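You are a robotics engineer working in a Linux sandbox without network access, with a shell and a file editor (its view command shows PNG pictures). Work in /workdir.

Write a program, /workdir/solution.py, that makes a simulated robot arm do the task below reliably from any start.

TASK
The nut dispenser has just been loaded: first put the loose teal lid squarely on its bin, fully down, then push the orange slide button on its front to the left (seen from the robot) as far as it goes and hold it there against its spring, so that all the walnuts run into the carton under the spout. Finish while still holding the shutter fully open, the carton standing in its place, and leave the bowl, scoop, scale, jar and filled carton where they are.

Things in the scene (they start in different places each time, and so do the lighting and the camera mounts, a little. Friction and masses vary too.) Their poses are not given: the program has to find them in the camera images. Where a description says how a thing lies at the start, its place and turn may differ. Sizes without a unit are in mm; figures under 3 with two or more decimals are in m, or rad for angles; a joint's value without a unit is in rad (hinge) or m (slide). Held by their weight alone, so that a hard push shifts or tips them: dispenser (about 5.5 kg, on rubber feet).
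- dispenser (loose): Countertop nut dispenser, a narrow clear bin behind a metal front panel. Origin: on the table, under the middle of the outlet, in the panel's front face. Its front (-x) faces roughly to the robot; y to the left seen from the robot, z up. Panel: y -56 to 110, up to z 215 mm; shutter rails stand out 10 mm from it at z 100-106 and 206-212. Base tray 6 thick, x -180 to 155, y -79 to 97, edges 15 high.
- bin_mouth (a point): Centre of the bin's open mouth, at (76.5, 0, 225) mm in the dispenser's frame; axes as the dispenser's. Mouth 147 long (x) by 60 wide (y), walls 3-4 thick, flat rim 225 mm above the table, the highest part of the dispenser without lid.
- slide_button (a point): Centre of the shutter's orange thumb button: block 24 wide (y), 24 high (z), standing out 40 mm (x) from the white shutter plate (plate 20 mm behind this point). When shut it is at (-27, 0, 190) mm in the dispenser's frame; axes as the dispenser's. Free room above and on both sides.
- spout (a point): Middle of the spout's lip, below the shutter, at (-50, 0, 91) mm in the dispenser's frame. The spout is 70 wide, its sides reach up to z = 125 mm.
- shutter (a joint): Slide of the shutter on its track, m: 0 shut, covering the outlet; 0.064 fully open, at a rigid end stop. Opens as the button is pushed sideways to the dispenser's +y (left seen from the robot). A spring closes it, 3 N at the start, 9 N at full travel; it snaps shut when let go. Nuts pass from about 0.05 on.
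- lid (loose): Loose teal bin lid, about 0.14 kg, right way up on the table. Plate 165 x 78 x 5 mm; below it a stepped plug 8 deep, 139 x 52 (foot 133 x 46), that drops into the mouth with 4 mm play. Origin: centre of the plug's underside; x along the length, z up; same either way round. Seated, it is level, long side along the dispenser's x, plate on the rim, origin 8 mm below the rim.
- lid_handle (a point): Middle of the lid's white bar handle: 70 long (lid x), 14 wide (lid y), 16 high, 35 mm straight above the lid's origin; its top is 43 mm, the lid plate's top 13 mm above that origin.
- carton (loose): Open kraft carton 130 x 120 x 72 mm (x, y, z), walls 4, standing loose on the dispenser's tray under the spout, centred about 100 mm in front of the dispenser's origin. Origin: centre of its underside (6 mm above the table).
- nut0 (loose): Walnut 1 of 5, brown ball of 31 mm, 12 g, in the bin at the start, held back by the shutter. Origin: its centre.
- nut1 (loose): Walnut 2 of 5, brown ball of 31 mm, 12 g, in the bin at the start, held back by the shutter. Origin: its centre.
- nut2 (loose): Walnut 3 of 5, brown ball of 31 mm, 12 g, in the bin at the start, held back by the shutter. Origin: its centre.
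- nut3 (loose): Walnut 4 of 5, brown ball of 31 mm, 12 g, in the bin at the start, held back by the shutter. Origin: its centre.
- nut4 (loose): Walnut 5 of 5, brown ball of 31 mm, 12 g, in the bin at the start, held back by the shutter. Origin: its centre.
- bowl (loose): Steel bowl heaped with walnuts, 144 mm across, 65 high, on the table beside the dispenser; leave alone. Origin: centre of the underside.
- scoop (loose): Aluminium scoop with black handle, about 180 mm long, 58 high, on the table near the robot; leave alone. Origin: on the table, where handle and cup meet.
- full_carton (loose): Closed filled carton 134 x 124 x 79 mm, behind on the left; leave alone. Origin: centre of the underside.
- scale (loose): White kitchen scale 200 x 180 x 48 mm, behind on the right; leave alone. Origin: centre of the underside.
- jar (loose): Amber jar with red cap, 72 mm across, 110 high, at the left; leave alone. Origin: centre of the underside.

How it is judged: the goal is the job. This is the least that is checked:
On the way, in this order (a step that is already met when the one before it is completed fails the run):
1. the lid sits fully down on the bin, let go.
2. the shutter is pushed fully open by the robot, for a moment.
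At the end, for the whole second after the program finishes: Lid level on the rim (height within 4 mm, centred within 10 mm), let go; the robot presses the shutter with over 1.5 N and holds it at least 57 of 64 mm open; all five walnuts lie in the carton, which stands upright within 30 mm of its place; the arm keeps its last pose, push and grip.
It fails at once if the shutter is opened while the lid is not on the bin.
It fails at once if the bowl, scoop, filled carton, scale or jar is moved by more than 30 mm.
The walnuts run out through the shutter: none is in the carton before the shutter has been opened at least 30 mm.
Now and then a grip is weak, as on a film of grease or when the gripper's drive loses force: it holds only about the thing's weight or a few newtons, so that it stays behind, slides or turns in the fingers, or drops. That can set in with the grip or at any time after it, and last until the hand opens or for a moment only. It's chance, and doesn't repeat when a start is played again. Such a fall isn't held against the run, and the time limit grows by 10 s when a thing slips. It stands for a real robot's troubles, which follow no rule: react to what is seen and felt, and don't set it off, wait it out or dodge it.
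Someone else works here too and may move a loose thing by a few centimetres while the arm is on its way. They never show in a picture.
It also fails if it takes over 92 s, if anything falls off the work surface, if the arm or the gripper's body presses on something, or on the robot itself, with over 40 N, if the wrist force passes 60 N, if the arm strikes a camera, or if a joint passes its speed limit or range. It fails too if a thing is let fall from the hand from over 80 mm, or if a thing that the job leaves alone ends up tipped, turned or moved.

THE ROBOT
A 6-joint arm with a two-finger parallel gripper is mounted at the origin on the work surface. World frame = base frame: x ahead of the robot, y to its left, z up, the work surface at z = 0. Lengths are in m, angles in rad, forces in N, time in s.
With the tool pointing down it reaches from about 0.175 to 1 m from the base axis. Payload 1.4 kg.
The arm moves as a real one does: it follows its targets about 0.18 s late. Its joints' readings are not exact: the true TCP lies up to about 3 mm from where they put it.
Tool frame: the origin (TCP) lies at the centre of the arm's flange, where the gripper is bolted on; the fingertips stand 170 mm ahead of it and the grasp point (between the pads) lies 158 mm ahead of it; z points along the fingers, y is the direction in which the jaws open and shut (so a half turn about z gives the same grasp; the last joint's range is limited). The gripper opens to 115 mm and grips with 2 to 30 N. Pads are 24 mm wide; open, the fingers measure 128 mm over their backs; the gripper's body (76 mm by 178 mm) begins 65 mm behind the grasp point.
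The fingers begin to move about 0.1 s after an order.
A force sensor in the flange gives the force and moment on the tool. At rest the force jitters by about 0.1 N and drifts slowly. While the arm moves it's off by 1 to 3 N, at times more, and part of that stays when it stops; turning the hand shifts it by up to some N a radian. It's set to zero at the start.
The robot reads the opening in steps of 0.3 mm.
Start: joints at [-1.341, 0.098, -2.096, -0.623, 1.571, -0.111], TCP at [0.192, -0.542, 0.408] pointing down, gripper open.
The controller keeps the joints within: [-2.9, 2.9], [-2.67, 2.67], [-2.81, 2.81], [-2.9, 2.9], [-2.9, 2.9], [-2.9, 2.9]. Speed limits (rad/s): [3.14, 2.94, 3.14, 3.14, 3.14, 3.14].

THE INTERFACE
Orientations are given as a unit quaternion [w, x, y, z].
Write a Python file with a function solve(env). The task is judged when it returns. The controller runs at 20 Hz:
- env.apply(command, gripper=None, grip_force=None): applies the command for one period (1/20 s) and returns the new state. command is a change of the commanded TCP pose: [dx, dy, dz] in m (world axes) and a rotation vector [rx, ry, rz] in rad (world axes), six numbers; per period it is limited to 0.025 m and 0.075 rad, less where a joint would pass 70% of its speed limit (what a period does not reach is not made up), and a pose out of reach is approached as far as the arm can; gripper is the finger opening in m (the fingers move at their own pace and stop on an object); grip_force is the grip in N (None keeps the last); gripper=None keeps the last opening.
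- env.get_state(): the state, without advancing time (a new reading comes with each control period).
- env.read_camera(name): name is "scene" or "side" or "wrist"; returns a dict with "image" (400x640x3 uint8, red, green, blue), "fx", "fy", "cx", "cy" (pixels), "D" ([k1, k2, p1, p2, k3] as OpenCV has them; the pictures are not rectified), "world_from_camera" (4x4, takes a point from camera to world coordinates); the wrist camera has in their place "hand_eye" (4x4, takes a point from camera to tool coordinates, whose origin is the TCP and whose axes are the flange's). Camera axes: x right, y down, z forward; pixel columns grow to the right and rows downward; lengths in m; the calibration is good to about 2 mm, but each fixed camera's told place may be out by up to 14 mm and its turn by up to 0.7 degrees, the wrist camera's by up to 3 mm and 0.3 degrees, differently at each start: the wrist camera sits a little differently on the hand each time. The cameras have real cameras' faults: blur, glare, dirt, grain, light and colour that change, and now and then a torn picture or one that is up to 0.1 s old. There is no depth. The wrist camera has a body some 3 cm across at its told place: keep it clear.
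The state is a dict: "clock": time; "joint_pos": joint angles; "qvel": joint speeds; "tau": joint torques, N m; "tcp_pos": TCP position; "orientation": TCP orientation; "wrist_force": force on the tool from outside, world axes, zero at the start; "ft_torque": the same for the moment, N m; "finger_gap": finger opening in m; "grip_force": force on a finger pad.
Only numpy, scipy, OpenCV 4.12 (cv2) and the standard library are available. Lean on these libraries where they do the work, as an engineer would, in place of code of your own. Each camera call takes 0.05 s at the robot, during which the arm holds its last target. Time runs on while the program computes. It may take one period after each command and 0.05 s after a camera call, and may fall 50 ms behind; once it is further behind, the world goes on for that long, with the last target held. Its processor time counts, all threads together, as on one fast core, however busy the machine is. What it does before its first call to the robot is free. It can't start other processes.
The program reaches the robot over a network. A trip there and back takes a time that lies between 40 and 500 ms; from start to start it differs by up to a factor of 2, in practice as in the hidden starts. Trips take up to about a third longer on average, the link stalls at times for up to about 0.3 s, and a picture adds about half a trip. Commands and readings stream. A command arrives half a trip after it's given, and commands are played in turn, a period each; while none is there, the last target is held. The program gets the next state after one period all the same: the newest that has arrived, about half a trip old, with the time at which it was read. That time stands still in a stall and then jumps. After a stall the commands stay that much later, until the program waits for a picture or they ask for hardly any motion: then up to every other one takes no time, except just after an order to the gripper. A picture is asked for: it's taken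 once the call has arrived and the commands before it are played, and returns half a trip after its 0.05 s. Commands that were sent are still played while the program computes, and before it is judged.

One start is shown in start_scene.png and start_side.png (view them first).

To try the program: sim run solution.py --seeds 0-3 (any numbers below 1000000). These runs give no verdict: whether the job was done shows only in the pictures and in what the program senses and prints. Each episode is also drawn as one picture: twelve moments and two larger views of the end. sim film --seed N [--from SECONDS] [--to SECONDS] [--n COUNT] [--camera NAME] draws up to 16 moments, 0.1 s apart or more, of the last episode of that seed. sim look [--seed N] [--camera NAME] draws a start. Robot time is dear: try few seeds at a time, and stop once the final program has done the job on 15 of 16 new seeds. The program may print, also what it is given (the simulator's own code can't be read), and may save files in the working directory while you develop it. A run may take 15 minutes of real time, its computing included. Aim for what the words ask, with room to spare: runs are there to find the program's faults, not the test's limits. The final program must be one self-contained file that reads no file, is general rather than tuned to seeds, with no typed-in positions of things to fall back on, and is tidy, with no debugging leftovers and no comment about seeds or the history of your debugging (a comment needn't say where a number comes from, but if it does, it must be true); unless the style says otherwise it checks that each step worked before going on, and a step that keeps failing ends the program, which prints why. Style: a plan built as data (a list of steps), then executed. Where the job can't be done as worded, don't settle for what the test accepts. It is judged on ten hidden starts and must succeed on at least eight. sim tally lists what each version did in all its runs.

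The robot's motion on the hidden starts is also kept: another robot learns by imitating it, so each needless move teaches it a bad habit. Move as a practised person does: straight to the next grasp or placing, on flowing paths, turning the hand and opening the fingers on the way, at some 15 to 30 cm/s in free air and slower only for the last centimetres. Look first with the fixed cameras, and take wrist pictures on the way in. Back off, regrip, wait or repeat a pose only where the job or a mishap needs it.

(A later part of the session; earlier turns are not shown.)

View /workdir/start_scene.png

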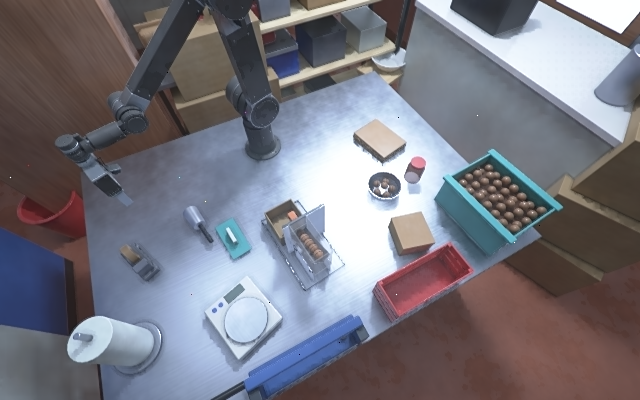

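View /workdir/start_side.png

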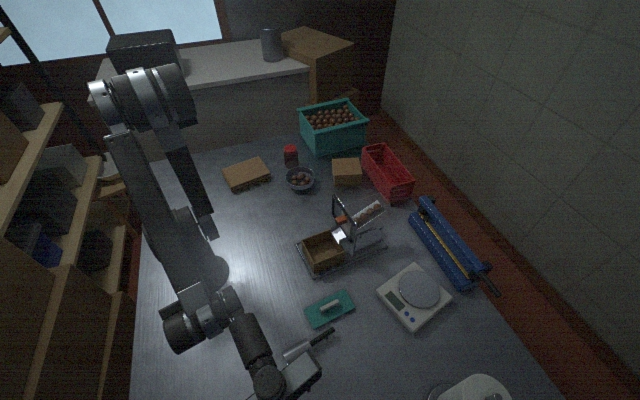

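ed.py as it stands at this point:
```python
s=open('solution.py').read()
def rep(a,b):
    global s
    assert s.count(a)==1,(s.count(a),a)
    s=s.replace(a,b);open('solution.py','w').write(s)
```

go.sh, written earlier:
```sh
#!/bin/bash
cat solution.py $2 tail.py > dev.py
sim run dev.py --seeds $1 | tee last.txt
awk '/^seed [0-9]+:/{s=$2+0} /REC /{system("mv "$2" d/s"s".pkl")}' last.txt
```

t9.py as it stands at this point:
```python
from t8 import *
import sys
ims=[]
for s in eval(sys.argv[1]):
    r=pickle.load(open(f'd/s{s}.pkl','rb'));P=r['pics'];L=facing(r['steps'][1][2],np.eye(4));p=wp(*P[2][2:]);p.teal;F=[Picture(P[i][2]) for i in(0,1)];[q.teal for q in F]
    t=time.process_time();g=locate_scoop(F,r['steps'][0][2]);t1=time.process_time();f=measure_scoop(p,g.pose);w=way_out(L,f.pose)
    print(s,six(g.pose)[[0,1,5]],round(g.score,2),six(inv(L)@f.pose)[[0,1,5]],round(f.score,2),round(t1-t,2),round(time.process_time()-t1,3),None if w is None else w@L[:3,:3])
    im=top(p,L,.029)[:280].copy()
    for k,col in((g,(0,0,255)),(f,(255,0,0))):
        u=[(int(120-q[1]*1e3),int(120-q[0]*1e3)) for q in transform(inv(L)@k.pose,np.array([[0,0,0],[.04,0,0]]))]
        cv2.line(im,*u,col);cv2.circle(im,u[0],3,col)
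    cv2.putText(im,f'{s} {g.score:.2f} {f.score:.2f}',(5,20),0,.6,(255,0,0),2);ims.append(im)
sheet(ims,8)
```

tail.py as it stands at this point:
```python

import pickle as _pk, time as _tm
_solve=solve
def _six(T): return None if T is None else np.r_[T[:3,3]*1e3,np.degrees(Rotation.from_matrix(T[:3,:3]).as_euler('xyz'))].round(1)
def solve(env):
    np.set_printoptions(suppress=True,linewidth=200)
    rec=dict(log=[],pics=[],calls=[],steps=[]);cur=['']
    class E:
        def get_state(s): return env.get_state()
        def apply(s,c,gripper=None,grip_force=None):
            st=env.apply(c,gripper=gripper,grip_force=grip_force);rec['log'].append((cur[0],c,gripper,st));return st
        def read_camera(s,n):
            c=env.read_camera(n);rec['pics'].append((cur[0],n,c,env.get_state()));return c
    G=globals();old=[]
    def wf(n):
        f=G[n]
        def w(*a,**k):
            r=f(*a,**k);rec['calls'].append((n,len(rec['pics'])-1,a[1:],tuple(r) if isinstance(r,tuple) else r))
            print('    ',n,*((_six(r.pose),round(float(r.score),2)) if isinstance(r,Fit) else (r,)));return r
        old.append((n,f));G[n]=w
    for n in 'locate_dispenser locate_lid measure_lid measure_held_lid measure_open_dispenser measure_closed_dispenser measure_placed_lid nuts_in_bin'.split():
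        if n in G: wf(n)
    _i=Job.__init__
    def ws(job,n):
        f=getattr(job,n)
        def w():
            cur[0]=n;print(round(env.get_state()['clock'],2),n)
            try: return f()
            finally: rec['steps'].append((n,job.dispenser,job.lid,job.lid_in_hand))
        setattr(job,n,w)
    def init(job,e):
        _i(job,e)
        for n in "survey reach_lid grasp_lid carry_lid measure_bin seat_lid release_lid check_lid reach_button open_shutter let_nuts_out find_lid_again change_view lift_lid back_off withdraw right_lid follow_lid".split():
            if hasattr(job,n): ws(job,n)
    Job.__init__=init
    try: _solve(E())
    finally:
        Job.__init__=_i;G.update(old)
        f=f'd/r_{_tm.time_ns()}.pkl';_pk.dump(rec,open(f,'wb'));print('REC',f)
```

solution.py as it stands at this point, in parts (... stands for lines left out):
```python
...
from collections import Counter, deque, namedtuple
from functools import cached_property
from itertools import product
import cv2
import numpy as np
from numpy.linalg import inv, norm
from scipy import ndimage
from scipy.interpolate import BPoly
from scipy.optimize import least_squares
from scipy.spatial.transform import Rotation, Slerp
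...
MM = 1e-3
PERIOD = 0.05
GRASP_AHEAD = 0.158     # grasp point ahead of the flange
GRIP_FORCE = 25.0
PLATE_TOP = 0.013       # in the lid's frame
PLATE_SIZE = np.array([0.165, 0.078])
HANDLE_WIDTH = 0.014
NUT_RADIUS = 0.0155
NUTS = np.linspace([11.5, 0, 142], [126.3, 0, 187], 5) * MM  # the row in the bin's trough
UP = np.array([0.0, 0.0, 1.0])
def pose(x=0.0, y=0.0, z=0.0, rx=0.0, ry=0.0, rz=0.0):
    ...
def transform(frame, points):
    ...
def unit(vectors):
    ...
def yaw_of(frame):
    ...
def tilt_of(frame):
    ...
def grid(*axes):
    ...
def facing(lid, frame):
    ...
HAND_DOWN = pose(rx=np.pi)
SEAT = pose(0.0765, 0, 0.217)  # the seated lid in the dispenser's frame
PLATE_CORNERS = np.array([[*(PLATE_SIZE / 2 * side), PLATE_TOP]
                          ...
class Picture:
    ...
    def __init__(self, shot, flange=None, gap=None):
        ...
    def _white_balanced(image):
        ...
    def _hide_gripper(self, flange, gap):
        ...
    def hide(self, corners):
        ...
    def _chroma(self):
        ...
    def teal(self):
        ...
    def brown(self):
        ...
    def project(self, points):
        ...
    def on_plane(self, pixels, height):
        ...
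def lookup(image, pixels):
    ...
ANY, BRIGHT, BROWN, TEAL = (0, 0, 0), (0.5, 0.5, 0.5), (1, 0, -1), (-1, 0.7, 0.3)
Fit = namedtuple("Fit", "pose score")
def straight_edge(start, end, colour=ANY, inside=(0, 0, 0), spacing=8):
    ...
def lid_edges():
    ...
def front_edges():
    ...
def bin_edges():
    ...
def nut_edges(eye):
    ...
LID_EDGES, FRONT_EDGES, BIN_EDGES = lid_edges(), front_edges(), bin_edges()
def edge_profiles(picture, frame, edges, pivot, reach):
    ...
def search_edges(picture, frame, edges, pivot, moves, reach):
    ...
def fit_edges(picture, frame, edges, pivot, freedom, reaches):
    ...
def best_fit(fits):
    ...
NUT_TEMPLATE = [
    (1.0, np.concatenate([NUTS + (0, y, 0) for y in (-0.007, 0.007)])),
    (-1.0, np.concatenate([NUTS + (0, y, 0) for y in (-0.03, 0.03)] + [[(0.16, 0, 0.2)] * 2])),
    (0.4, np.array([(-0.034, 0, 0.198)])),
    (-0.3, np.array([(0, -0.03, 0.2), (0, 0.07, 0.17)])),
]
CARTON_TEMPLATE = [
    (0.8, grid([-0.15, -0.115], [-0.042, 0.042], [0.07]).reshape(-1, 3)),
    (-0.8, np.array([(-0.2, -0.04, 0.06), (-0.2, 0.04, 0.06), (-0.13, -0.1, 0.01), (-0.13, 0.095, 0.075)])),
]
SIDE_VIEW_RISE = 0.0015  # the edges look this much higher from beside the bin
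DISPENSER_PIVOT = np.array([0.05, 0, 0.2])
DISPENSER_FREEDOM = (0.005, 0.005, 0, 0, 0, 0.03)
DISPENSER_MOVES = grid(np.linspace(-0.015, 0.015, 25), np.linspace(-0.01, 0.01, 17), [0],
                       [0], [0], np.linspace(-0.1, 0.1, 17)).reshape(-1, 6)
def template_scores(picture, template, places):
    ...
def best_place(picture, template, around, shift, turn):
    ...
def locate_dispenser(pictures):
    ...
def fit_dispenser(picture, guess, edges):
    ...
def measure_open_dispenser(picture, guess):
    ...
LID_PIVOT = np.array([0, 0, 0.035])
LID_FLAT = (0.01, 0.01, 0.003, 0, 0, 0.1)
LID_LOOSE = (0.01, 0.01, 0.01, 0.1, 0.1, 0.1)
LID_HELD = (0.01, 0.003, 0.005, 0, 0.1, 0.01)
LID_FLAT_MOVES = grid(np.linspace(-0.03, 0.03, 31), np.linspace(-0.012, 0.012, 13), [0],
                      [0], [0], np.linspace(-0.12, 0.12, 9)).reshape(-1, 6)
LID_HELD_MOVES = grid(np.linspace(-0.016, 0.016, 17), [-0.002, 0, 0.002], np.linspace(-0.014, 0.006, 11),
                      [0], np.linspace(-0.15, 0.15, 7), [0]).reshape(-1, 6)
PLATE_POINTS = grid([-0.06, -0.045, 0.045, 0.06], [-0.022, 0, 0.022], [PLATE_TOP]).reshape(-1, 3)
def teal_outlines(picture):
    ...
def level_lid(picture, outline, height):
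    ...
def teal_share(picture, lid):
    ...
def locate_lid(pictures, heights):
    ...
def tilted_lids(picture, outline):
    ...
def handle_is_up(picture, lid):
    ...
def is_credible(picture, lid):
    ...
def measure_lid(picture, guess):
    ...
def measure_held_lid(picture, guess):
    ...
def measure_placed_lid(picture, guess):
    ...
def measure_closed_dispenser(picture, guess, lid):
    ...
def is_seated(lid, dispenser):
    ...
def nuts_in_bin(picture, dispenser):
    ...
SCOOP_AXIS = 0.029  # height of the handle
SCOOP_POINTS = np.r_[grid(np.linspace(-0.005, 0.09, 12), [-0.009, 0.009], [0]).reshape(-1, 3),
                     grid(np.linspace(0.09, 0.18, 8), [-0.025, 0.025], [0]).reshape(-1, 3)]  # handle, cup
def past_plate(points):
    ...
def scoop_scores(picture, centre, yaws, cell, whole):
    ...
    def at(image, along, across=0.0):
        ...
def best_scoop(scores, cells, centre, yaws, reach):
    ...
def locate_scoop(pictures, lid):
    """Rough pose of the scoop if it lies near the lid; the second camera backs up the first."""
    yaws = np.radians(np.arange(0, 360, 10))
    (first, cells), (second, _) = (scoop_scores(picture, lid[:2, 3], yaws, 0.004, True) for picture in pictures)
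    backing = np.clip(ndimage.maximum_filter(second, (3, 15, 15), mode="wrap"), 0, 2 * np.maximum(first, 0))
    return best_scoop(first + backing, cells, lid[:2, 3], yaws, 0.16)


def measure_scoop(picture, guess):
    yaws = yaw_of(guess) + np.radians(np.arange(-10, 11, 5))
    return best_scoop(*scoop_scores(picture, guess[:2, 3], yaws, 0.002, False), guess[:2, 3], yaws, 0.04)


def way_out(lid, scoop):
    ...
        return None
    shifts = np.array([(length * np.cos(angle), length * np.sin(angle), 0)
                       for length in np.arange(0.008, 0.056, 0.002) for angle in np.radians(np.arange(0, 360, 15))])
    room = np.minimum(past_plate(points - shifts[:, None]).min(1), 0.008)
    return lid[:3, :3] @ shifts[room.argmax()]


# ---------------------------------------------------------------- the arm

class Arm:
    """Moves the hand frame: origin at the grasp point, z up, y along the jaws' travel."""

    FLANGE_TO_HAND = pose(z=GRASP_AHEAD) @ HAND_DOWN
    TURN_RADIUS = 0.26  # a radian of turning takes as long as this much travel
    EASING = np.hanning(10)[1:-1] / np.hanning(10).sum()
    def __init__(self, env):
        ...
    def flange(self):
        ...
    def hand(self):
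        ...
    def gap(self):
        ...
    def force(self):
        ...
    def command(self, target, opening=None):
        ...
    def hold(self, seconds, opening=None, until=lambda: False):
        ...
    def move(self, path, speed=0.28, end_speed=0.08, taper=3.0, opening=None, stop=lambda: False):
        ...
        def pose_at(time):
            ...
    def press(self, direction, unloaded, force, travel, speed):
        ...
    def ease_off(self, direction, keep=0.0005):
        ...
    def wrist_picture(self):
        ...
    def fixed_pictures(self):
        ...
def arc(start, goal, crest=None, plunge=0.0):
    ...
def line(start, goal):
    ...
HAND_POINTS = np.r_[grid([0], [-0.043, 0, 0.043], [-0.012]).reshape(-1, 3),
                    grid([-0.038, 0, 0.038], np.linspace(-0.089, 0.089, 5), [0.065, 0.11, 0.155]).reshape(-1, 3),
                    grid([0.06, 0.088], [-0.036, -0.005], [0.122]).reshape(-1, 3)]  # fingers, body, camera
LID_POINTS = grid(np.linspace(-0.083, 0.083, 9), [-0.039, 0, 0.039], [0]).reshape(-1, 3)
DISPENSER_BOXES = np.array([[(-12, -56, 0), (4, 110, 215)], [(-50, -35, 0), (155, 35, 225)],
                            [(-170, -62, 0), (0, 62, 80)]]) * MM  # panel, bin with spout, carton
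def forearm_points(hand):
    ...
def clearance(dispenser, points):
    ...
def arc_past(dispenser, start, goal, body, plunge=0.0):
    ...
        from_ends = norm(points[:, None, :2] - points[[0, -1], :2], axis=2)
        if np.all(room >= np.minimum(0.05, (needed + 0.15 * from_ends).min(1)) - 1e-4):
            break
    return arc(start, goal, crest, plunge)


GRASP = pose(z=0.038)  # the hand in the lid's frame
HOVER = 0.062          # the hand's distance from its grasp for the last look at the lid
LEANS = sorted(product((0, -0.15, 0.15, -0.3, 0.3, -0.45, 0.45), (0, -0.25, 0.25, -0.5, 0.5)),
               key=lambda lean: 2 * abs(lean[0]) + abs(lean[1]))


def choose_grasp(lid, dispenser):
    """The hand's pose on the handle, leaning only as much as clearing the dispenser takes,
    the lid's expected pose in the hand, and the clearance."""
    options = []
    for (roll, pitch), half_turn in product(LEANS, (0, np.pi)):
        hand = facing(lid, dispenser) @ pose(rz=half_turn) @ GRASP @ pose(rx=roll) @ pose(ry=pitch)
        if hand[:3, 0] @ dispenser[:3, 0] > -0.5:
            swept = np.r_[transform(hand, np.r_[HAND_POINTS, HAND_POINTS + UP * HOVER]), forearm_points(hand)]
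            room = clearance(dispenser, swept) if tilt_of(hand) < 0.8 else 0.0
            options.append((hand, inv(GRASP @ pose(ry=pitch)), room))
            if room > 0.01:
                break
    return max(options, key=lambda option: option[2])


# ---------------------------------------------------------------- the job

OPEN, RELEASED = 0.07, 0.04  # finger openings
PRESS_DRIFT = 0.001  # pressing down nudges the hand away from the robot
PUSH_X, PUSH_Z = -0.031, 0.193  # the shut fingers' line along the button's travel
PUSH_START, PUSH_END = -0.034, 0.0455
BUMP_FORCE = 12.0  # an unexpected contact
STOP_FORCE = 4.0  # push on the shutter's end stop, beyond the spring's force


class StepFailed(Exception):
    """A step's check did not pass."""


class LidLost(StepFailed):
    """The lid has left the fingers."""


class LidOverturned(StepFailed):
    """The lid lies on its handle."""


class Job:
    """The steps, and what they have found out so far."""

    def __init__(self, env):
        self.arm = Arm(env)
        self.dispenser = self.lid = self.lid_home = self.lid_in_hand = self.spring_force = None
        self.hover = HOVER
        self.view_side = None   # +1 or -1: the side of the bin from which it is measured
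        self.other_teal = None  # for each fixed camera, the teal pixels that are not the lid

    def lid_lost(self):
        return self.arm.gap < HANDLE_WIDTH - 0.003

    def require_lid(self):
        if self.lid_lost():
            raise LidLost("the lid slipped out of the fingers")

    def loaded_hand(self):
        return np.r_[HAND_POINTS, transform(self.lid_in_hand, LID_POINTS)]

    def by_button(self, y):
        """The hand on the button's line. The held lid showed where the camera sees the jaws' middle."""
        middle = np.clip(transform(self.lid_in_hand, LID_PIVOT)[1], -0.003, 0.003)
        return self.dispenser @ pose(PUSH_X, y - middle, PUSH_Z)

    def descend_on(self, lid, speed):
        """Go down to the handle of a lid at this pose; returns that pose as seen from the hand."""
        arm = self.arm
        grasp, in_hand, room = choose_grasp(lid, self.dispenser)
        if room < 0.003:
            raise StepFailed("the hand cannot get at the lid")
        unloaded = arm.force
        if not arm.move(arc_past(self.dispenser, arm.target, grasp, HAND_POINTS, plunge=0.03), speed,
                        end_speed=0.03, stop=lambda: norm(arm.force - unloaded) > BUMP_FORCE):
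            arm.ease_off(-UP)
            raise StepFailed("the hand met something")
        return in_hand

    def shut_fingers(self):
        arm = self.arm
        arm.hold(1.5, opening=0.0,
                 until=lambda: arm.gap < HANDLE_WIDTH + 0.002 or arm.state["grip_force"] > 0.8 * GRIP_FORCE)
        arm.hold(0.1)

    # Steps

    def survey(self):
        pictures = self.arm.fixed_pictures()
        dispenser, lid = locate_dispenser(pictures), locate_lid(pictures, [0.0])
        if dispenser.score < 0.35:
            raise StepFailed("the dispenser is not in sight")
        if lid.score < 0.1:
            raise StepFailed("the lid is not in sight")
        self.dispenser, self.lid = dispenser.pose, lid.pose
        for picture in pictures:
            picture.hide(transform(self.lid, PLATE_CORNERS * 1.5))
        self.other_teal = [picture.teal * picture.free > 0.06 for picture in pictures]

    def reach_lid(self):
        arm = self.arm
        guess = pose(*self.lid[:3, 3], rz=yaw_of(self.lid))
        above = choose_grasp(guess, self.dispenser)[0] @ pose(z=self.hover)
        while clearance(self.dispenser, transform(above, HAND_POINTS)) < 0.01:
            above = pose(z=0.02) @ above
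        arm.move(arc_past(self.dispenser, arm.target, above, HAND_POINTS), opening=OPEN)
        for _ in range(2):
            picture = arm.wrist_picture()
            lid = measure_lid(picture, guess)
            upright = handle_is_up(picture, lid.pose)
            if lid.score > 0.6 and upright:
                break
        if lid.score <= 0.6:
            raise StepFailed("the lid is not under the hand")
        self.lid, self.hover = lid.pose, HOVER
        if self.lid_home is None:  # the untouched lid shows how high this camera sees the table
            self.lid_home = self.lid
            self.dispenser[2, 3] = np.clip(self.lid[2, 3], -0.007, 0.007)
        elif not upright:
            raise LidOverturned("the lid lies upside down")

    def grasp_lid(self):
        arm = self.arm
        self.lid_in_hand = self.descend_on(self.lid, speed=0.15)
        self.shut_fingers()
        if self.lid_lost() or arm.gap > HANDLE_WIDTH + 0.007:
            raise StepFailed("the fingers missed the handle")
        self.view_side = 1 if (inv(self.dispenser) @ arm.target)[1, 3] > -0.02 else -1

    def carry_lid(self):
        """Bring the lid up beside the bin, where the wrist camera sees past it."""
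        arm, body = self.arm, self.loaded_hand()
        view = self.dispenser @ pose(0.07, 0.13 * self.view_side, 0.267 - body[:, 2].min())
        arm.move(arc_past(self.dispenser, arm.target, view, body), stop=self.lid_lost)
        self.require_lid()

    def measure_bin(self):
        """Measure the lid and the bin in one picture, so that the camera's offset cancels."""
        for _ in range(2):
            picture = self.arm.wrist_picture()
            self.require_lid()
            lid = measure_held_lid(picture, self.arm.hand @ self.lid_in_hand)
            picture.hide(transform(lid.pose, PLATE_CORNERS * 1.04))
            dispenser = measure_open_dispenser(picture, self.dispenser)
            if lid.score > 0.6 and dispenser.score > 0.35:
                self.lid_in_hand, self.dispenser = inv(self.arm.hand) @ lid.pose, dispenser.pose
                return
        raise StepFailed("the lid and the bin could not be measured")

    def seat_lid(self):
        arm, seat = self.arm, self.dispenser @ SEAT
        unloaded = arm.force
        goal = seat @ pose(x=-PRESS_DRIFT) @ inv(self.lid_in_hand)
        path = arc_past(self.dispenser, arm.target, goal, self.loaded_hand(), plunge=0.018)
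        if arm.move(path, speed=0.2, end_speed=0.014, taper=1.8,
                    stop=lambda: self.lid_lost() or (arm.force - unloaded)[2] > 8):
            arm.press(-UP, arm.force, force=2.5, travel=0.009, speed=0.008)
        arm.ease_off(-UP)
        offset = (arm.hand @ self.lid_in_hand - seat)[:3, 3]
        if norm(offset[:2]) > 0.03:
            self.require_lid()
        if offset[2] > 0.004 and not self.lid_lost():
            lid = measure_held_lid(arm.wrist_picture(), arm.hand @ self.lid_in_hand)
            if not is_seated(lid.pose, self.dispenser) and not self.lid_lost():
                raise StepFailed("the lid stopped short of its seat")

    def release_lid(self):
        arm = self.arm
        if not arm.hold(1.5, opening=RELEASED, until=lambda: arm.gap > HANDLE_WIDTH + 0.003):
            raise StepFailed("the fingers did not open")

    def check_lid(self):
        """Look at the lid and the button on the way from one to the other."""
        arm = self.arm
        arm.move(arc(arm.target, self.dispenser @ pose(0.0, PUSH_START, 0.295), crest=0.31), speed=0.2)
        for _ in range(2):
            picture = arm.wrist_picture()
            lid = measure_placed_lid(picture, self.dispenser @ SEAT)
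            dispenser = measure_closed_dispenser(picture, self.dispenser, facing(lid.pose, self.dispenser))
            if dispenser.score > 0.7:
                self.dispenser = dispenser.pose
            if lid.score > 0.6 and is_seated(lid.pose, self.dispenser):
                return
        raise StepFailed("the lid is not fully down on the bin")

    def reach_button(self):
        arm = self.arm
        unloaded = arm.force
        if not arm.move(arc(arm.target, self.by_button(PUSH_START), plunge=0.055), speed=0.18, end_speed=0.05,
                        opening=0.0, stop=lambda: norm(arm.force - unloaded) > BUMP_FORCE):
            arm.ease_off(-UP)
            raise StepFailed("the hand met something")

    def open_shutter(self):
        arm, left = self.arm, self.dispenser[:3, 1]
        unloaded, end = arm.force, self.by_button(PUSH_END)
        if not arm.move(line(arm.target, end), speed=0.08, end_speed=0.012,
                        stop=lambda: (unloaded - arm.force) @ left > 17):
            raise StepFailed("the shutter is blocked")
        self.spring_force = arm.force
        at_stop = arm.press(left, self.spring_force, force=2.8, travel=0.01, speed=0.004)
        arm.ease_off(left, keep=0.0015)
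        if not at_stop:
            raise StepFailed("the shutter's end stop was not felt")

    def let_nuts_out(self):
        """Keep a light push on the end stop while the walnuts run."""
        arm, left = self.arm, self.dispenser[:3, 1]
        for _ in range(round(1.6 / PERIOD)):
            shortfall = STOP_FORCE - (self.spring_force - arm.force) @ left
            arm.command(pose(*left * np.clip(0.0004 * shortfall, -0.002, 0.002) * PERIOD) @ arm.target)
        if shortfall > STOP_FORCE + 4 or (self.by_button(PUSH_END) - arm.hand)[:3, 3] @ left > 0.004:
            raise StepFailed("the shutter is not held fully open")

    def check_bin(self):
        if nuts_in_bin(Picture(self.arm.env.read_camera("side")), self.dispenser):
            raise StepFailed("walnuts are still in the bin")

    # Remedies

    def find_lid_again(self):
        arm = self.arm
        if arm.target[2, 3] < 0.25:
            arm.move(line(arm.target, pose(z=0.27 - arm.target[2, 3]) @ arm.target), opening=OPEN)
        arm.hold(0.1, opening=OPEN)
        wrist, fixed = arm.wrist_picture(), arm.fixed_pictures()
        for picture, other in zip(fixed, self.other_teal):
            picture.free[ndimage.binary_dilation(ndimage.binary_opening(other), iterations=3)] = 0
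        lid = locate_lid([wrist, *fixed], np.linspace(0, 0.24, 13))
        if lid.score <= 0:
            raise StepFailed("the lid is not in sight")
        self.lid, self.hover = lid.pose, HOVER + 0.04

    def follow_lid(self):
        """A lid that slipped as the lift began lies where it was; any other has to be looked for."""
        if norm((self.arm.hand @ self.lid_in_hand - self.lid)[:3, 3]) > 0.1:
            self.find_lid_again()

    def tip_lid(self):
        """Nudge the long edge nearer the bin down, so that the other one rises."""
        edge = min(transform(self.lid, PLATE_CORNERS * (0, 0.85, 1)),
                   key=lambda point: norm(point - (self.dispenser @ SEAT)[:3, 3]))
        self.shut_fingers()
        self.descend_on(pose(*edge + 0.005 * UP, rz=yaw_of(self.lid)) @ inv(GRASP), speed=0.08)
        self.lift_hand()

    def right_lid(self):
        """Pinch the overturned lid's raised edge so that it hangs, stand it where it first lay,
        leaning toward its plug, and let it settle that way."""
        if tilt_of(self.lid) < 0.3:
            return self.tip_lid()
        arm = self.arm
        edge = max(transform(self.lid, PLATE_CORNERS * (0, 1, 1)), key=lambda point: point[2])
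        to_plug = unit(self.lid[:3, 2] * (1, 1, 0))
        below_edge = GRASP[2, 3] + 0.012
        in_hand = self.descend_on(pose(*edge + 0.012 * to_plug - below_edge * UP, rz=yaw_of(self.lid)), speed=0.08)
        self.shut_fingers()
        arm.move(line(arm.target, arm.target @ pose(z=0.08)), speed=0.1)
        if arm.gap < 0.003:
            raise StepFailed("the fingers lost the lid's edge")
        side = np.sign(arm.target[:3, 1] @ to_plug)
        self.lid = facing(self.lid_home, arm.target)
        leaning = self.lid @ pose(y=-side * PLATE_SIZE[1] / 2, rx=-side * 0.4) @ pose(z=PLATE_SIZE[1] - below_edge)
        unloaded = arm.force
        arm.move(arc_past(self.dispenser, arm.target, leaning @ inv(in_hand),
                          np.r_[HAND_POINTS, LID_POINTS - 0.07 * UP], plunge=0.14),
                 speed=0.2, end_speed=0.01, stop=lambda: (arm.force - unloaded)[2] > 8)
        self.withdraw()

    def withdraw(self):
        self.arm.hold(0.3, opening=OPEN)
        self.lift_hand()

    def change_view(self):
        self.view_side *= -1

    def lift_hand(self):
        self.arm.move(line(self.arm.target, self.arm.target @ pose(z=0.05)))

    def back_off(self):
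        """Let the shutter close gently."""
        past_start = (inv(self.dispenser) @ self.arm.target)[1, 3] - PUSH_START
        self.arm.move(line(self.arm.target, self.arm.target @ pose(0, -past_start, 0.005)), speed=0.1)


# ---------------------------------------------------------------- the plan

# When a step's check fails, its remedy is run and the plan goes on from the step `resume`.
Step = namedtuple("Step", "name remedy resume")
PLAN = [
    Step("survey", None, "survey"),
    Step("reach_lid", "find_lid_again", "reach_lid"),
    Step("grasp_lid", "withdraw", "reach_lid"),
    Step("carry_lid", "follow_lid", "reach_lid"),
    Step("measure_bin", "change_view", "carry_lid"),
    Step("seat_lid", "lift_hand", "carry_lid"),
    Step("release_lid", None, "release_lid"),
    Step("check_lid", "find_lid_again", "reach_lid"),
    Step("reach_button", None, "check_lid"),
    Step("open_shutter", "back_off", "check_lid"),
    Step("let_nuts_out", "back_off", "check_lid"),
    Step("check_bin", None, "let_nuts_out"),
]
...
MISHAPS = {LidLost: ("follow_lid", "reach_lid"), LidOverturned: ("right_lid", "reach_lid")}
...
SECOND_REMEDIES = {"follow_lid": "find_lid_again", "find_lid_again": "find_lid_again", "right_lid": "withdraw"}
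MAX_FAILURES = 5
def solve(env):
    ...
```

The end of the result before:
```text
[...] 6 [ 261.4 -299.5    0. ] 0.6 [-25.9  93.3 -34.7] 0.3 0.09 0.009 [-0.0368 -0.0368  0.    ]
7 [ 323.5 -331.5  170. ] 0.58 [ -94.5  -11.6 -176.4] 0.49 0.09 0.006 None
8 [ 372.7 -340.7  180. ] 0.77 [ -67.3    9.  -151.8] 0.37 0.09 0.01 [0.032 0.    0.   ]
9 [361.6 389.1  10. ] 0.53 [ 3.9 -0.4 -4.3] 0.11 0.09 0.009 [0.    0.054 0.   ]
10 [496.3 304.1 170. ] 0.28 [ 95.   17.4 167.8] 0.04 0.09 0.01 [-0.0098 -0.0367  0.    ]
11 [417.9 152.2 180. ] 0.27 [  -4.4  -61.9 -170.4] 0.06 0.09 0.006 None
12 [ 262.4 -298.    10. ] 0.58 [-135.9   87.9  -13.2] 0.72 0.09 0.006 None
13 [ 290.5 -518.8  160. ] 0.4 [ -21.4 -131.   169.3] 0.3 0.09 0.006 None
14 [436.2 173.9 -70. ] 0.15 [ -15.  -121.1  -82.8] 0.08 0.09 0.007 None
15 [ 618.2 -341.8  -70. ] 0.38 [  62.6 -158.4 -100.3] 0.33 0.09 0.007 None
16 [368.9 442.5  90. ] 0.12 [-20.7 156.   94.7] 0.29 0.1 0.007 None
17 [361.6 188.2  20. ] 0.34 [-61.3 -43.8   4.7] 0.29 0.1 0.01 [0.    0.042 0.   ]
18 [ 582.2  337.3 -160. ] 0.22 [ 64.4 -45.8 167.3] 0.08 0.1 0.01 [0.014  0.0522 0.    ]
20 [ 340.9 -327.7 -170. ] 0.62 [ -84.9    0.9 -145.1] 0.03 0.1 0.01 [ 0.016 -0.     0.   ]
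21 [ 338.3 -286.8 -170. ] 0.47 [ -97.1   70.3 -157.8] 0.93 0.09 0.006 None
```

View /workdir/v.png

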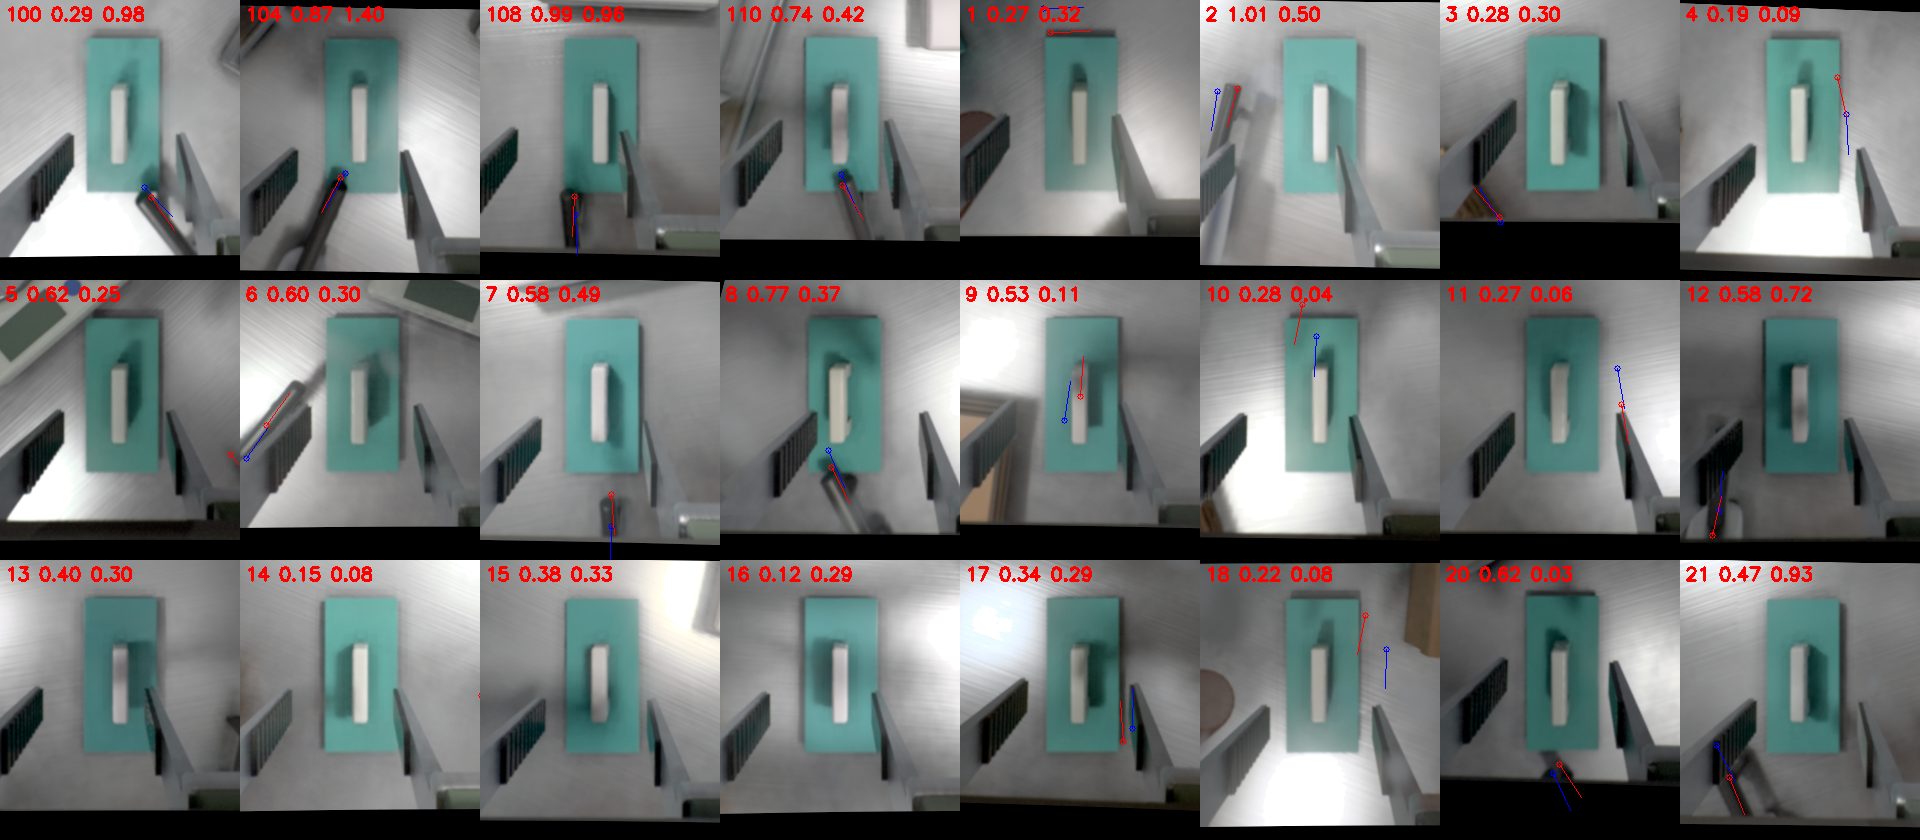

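```bash
cd /workdir; python3 - <<'E'
import ed
from ed import rep
rep('''    """Rough pose of the scoop if it lies near the lid; the second camera backs up the first."""
    yaws = np.radians(np.arange(0, 360, 10))
''','''    """Rough pose of a scoop that reaches toward the lid from the robot's side; the second
    camera backs up the first."""
    yaws = np.radians(np.arange(100, 261, 10))
''')
rep(', (3, 15, 15), mode="wrap")',', (3, 15, 15))')
s=ed.s
rep(s[s.index("def measure_scoop("):s.index("# ---------------------------------------------------------------- the arm")],'''def measure_scoop(picture, rough):
    """Refine the rough fit with a wrist picture, if that shows the handle; the scores add up."""
    centre, yaws = rough.pose[:2, 3], yaw_of(rough.pose) + np.radians(np.arange(-10, 11, 5))
    close = best_scoop(*scoop_scores(picture, centre, yaws, 0.002, False), centre, yaws, 0.04)
    return Fit(close.pose, rough.score + close.score) if close.score > 0.12 else rough


def way_out(lid, scoop):
    """The shortest level move that takes the lid out from under the scoop's handle, or None
    if it is free to be lifted. Only the handle's end, beyond its foot, can be over the plate."""
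    frame = inv(lid) @ scoop.pose
    points = transform(frame, SCOOP_POINTS)
    outside, along = past_plate(points), SCOOP_POINTS[:, 0]
    overhangs = outside[along < 0.025].min() < 0.002 and outside[along > 0.055].min() > -0.004
    if scoop.score < 0.55 or lid[2, 3] > 0.015 or not overhangs:
        return None
    shifts = np.array([(length * np.cos(angle), length * np.sin(angle), 0) for length in np.arange(0.01, 0.056, 0.002)
                       for angle in yaw_of(frame) + np.radians(np.arange(105, 256, 15))])
    room = np.minimum(past_plate(points - shifts[:, None]).min(1), 0.011)
    return lid[:3, :3] @ shifts[room.argmax()]


''')
rep("HOVER = 0.062 ","HOVER = 0.092 ")
rep("HAND_POINTS + UP * HOVER]","HAND_POINTS + UP * 0.06]")
rep("self.lid, self.hover = lid.pose, HOVER + 0.04","self.lid = lid.pose")
rep("        self.lid, self.hover = lid.pose, HOVER\n","        self.lid = lid.pose\n        self.slide = way_out(self.lid, measure_scoop(picture, self.scoop))\n")
rep("        self.hover = HOVER\n","        self.slide = None       # the move that frees the lid from the scoop, if it needs one\n")
rep("pose(z=self.hover)","pose(z=HOVER)")
rep("self.dispenser = self.lid = self.lid_home","self.dispenser = self.scoop = self.lid = self.lid_home")
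rep("        self.dispenser, self.lid = dispenser.pose, lid.pose\n","        self.dispenser, self.lid, self.scoop = dispenser.pose, lid.pose, locate_scoop(pictures, lid.pose)\n")
rep('''    def reach_lid(self):
''','''    def reach_lid(self):
        """Stop short of the lid for a close look, the fingers still wide so that they hide little."""
''')
rep("above, HAND_POINTS), opening=OPEN)","above, HAND_POINTS), opening=OPEN if arm.gap < OPEN else None)")
rep("def descend_on(self, lid, speed):","def descend_on(self, lid, speed, opening):")
rep("end_speed=0.03, stop=lambda: norm","end_speed=0.03, opening=opening, stop=lambda: norm")
rep("self.descend_on(self.lid, speed=0.15)","self.descend_on(self.lid, 0.17, NARROW)")
rep('''        self.shut_fingers()
        self.descend_on(pose(*edge + 0.005 * UP, rz=yaw_of(self.lid)) @ inv(GRASP), speed=0.08)''','''        self.descend_on(pose(*edge + 0.005 * UP, rz=yaw_of(self.lid)) @ inv(GRASP), 0.08, 0.0)''')
rep("rz=yaw_of(self.lid)), speed=0.08)","rz=yaw_of(self.lid)), 0.08, OPEN)")
rep("OPEN, RELEASED = 0.07, 0.04","OPEN, NARROW = 0.07, 0.042");rep("opening=RELEASED","opening=NARROW")
rep('''    def carry_lid(self):''','''    def free_lid(self):
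        """Draw the lid out just above the table if the scoop's handle is over it."""
        arm = self.arm
        if self.slide is not None:
            arm.move(line(arm.target, pose(*self.slide + 0.003 * UP) @ arm.target), speed=0.1, end_speed=0.04,
                     stop=self.lid_lost)
        self.require_lid()

    def carry_lid(self):''')
rep('''    Step("carry_lid",''','''    Step("free_lid", "follow_lid", "reach_lid"),
    Step("carry_lid",''')
E
sed -i 's/measure_scoop(p,g.pose);w=way_out(L,f.pose)/measure_scoop(p,g);w=way_out(L,f)/' t9.py; OMP_NUM_THREADS=1 python3 t9.py "[100,104,108,110,*range(1,19),20,21]" | grep -v None
sed -i 's/ nuts_in_bin/ nuts_in_bin measure_scoop way_out/; s/ carry_lid / carry_lid free_lid /' tail.py; for s in 100 104 108 110; do ./go.sh $s | grep -v -e drawn -e printed -e REC -e closed -e placed -e locate_; done; sim tally | tail -2
```

```text
100 [ 331.9 -420.7 -170. ] 0.29 [ -77.8  -31.7 -145.6] 1.27 0.04 0.007 [0.0156 0.0182 0.    ]
104 [ 440.1 -242.4  180. ] 0.87 [-57.8  19.5 151.2] 2.28 0.03 0.005 [-0.01   -0.0408  0.    ]
108 [ 404.7 -323.5  180. ] 0.99 [-76.7  25.7 177.9] 1.95 0.03 0.005 [ 0.0229 -0.0071  0.    ]
110 [ 466.7 -223.9 -150. ] 0.74 [ -65.7   -2.2 -147.9] 1.17 0.04 0.008 [ 0.037  -0.0085  0.    ]
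1 [ 602.7  436.3 -120. ] 0.27 [ 87.6  29.9 -89.1] 0.58 0.05 0.009 [-0.0155  0.0039  0.    ]
8 [ 372.7 -340.7  180. ] 0.77 [ -67.3    9.  -151.8] 1.14 0.05 0.009 [ 0.036  -0.0011  0.    ]
12 [ 349.1 -282.7 -170. ] 0.58 [-26.   36.7 166.8] 0.8 0.04 0.007 [ 0.0007 -0.024   0.    ]
seed 100: ran (19.58 s, 0.23 s of it while the program computed)
  peaks (forces smoothed over 0.04 s; joint_speed as a share of its limit): {'wrist_N': 17.5, 'joint_speed': 0.21}
    0.0 survey
    0.6 reach_lid
         measure_lid [ 402.1 -438.5   -3.9    0.     0.   145.6] 0.96
         measure_scoop [ 323.9 -418.7    0.     0.     0.  -180. ] 0.91
         way_out [0.02511407 0.0067293  0.        ]
    2.78 grasp_lid
    4.6 free_lid
    5.33 carry_lid
    7.64 measure_bin
         measure_held_lid [ 616.  -141.2  264.5   -0.    -0.2  -13.2] 1.0
         measure_open_dispenser [576.9  10.9  -3.9   0.    0.  -14.1] 0.56
    8.32 seat_lid
    10.72 release_lid
    11.07 check_lid
         measure_lid [651.6  -7.3 214.4   0.    0.  -14.2] 0.97
    12.72 reach_button
    13.88 open_shutter
    16.27 let_nuts_out
         nuts_in_bin False
    Done: the lid is seated, the shutter is held open and no walnut shows in the bin.
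1 run
seed 104: ran (19.66 s, 0.34 s of it while the program computed)
  peaks (forces smoothed over 0.04 s; joint_speed as a share of its limit): {'wrist_N': 16.1, 'joint_speed': 0.41}
    0.0 survey
    0.56 reach_lid
         measure_lid [ 494.5 -229.6   -2.9    0.     0.    28.6] 0.96
         measure_scoop [ 432.1 -240.4    0.     0.     0.   180. ] 2.21
         way_out [ 0.02       -0.03464102  0.        ]
    3.51 grasp_lid
    5.31 free_lid
    6.16 carry_lid
    7.91 measure_bin
         measure_held_lid [ 593.3 -161.4  264.5   -0.    -0.3  -11.8] 1.0
         measure_open_dispenser [553.1 -15.3  -2.9   0.    0.  -11. ] 0.62
    8.62 seat_lid
    10.82 release_lid
    11.16 check_lid
         measure_lid [629.4 -29.5 215.    0.    0.  -11. ] 0.98
    12.78 reach_button
    13.93 open_shutter
    16.43 let_nuts_out
         nuts_in_bin False
    Done: the lid is seated, the shutter is held open and no walnut shows in the bin.
1 run
seed 108: ran (20.68 s, 0.25 s of it while the program computed)
  peaks (forces smoothed over 0.04 s; joint_speed as a share of its limit): {'wrist_N': 16.95, 'joint_speed': 0.2}; upsets: ['lid was moved 27 mm at 2.2 s']
    0.0 survey
    0.76 reach_lid
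         measure_lid [ 498.2 -352.2   -5.3    0.     0.   177.1] 0.92
         measure_scoop [ 426.7 -323.5    0.     0.     0.   180. ] 1.94
         way_out [ 0.02704592 -0.00724693  0.        ]
    3.54 grasp_lid
    5.44 free_lid
    6.19 carry_lid
    8.09 measure_bin
         measure_held_lid [ 600.1 -158.7  262.5   -0.     0.1   -4. ] 1.0
         measure_open_dispenser [531.4 -21.1  -5.3   0.    0.   -4.3] 0.58
    8.93 seat_lid
    11.47 release_lid
    11.91 check_lid
         measure_lid [608.3 -26.3 212.2   0.    0.   -4.4] 1.0
    13.74 reach_button
    14.88 open_shutter
    17.27 let_nuts_out
         nuts_in_bin False
    Done: the lid is seated, the shutter is held open and no walnut shows in the bin.
1 run
seed 110: ran (20.92 s, 0.33 s of it while the program computed)
  peaks (forces smoothed over 0.04 s; joint_speed as a share of its limit): {'wrist_N': 17.06, 'joint_speed': 0.23}
    0.0 survey
    0.8 reach_lid
         measure_lid [ 520.3 -214.3   -1.7    0.     0.     8. ] 0.92
         measure_scoop [ 453.9 -224.2    0.     0.     0.  -140. ] 1.19
         way_out [0.03545308 0.00625133 0.        ]
    3.93 grasp_lid
    5.78 free_lid
    6.62 carry_lid
    8.18 measure_bin
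         measure_held_lid [ 588.2 -190.7  265.7   -0.    -0.2  -11.1] 0.98
         measure_open_dispenser [530.7 -35.   -1.7   0.    0.  -10.8] 0.58
    9.05 seat_lid
    11.76 release_lid
    12.14 check_lid
         measure_lid [607.1 -48.6 216.2   0.    0.  -10.8] 0.97
    13.94 reach_button
    15.08 open_shutter
    17.53 let_nuts_out
         nuts_in_bin False
    Done: the lid is seated, the shutter is held open and no walnut shows in the bin.
1 run
version 21, dev.py: 4 runs, on seeds 100,104,108,110; peak wrist force 18 N, highest fall 60 mm, largest shift of a thing to be left alone 5 mm
The program as it stands hasn't run.
```

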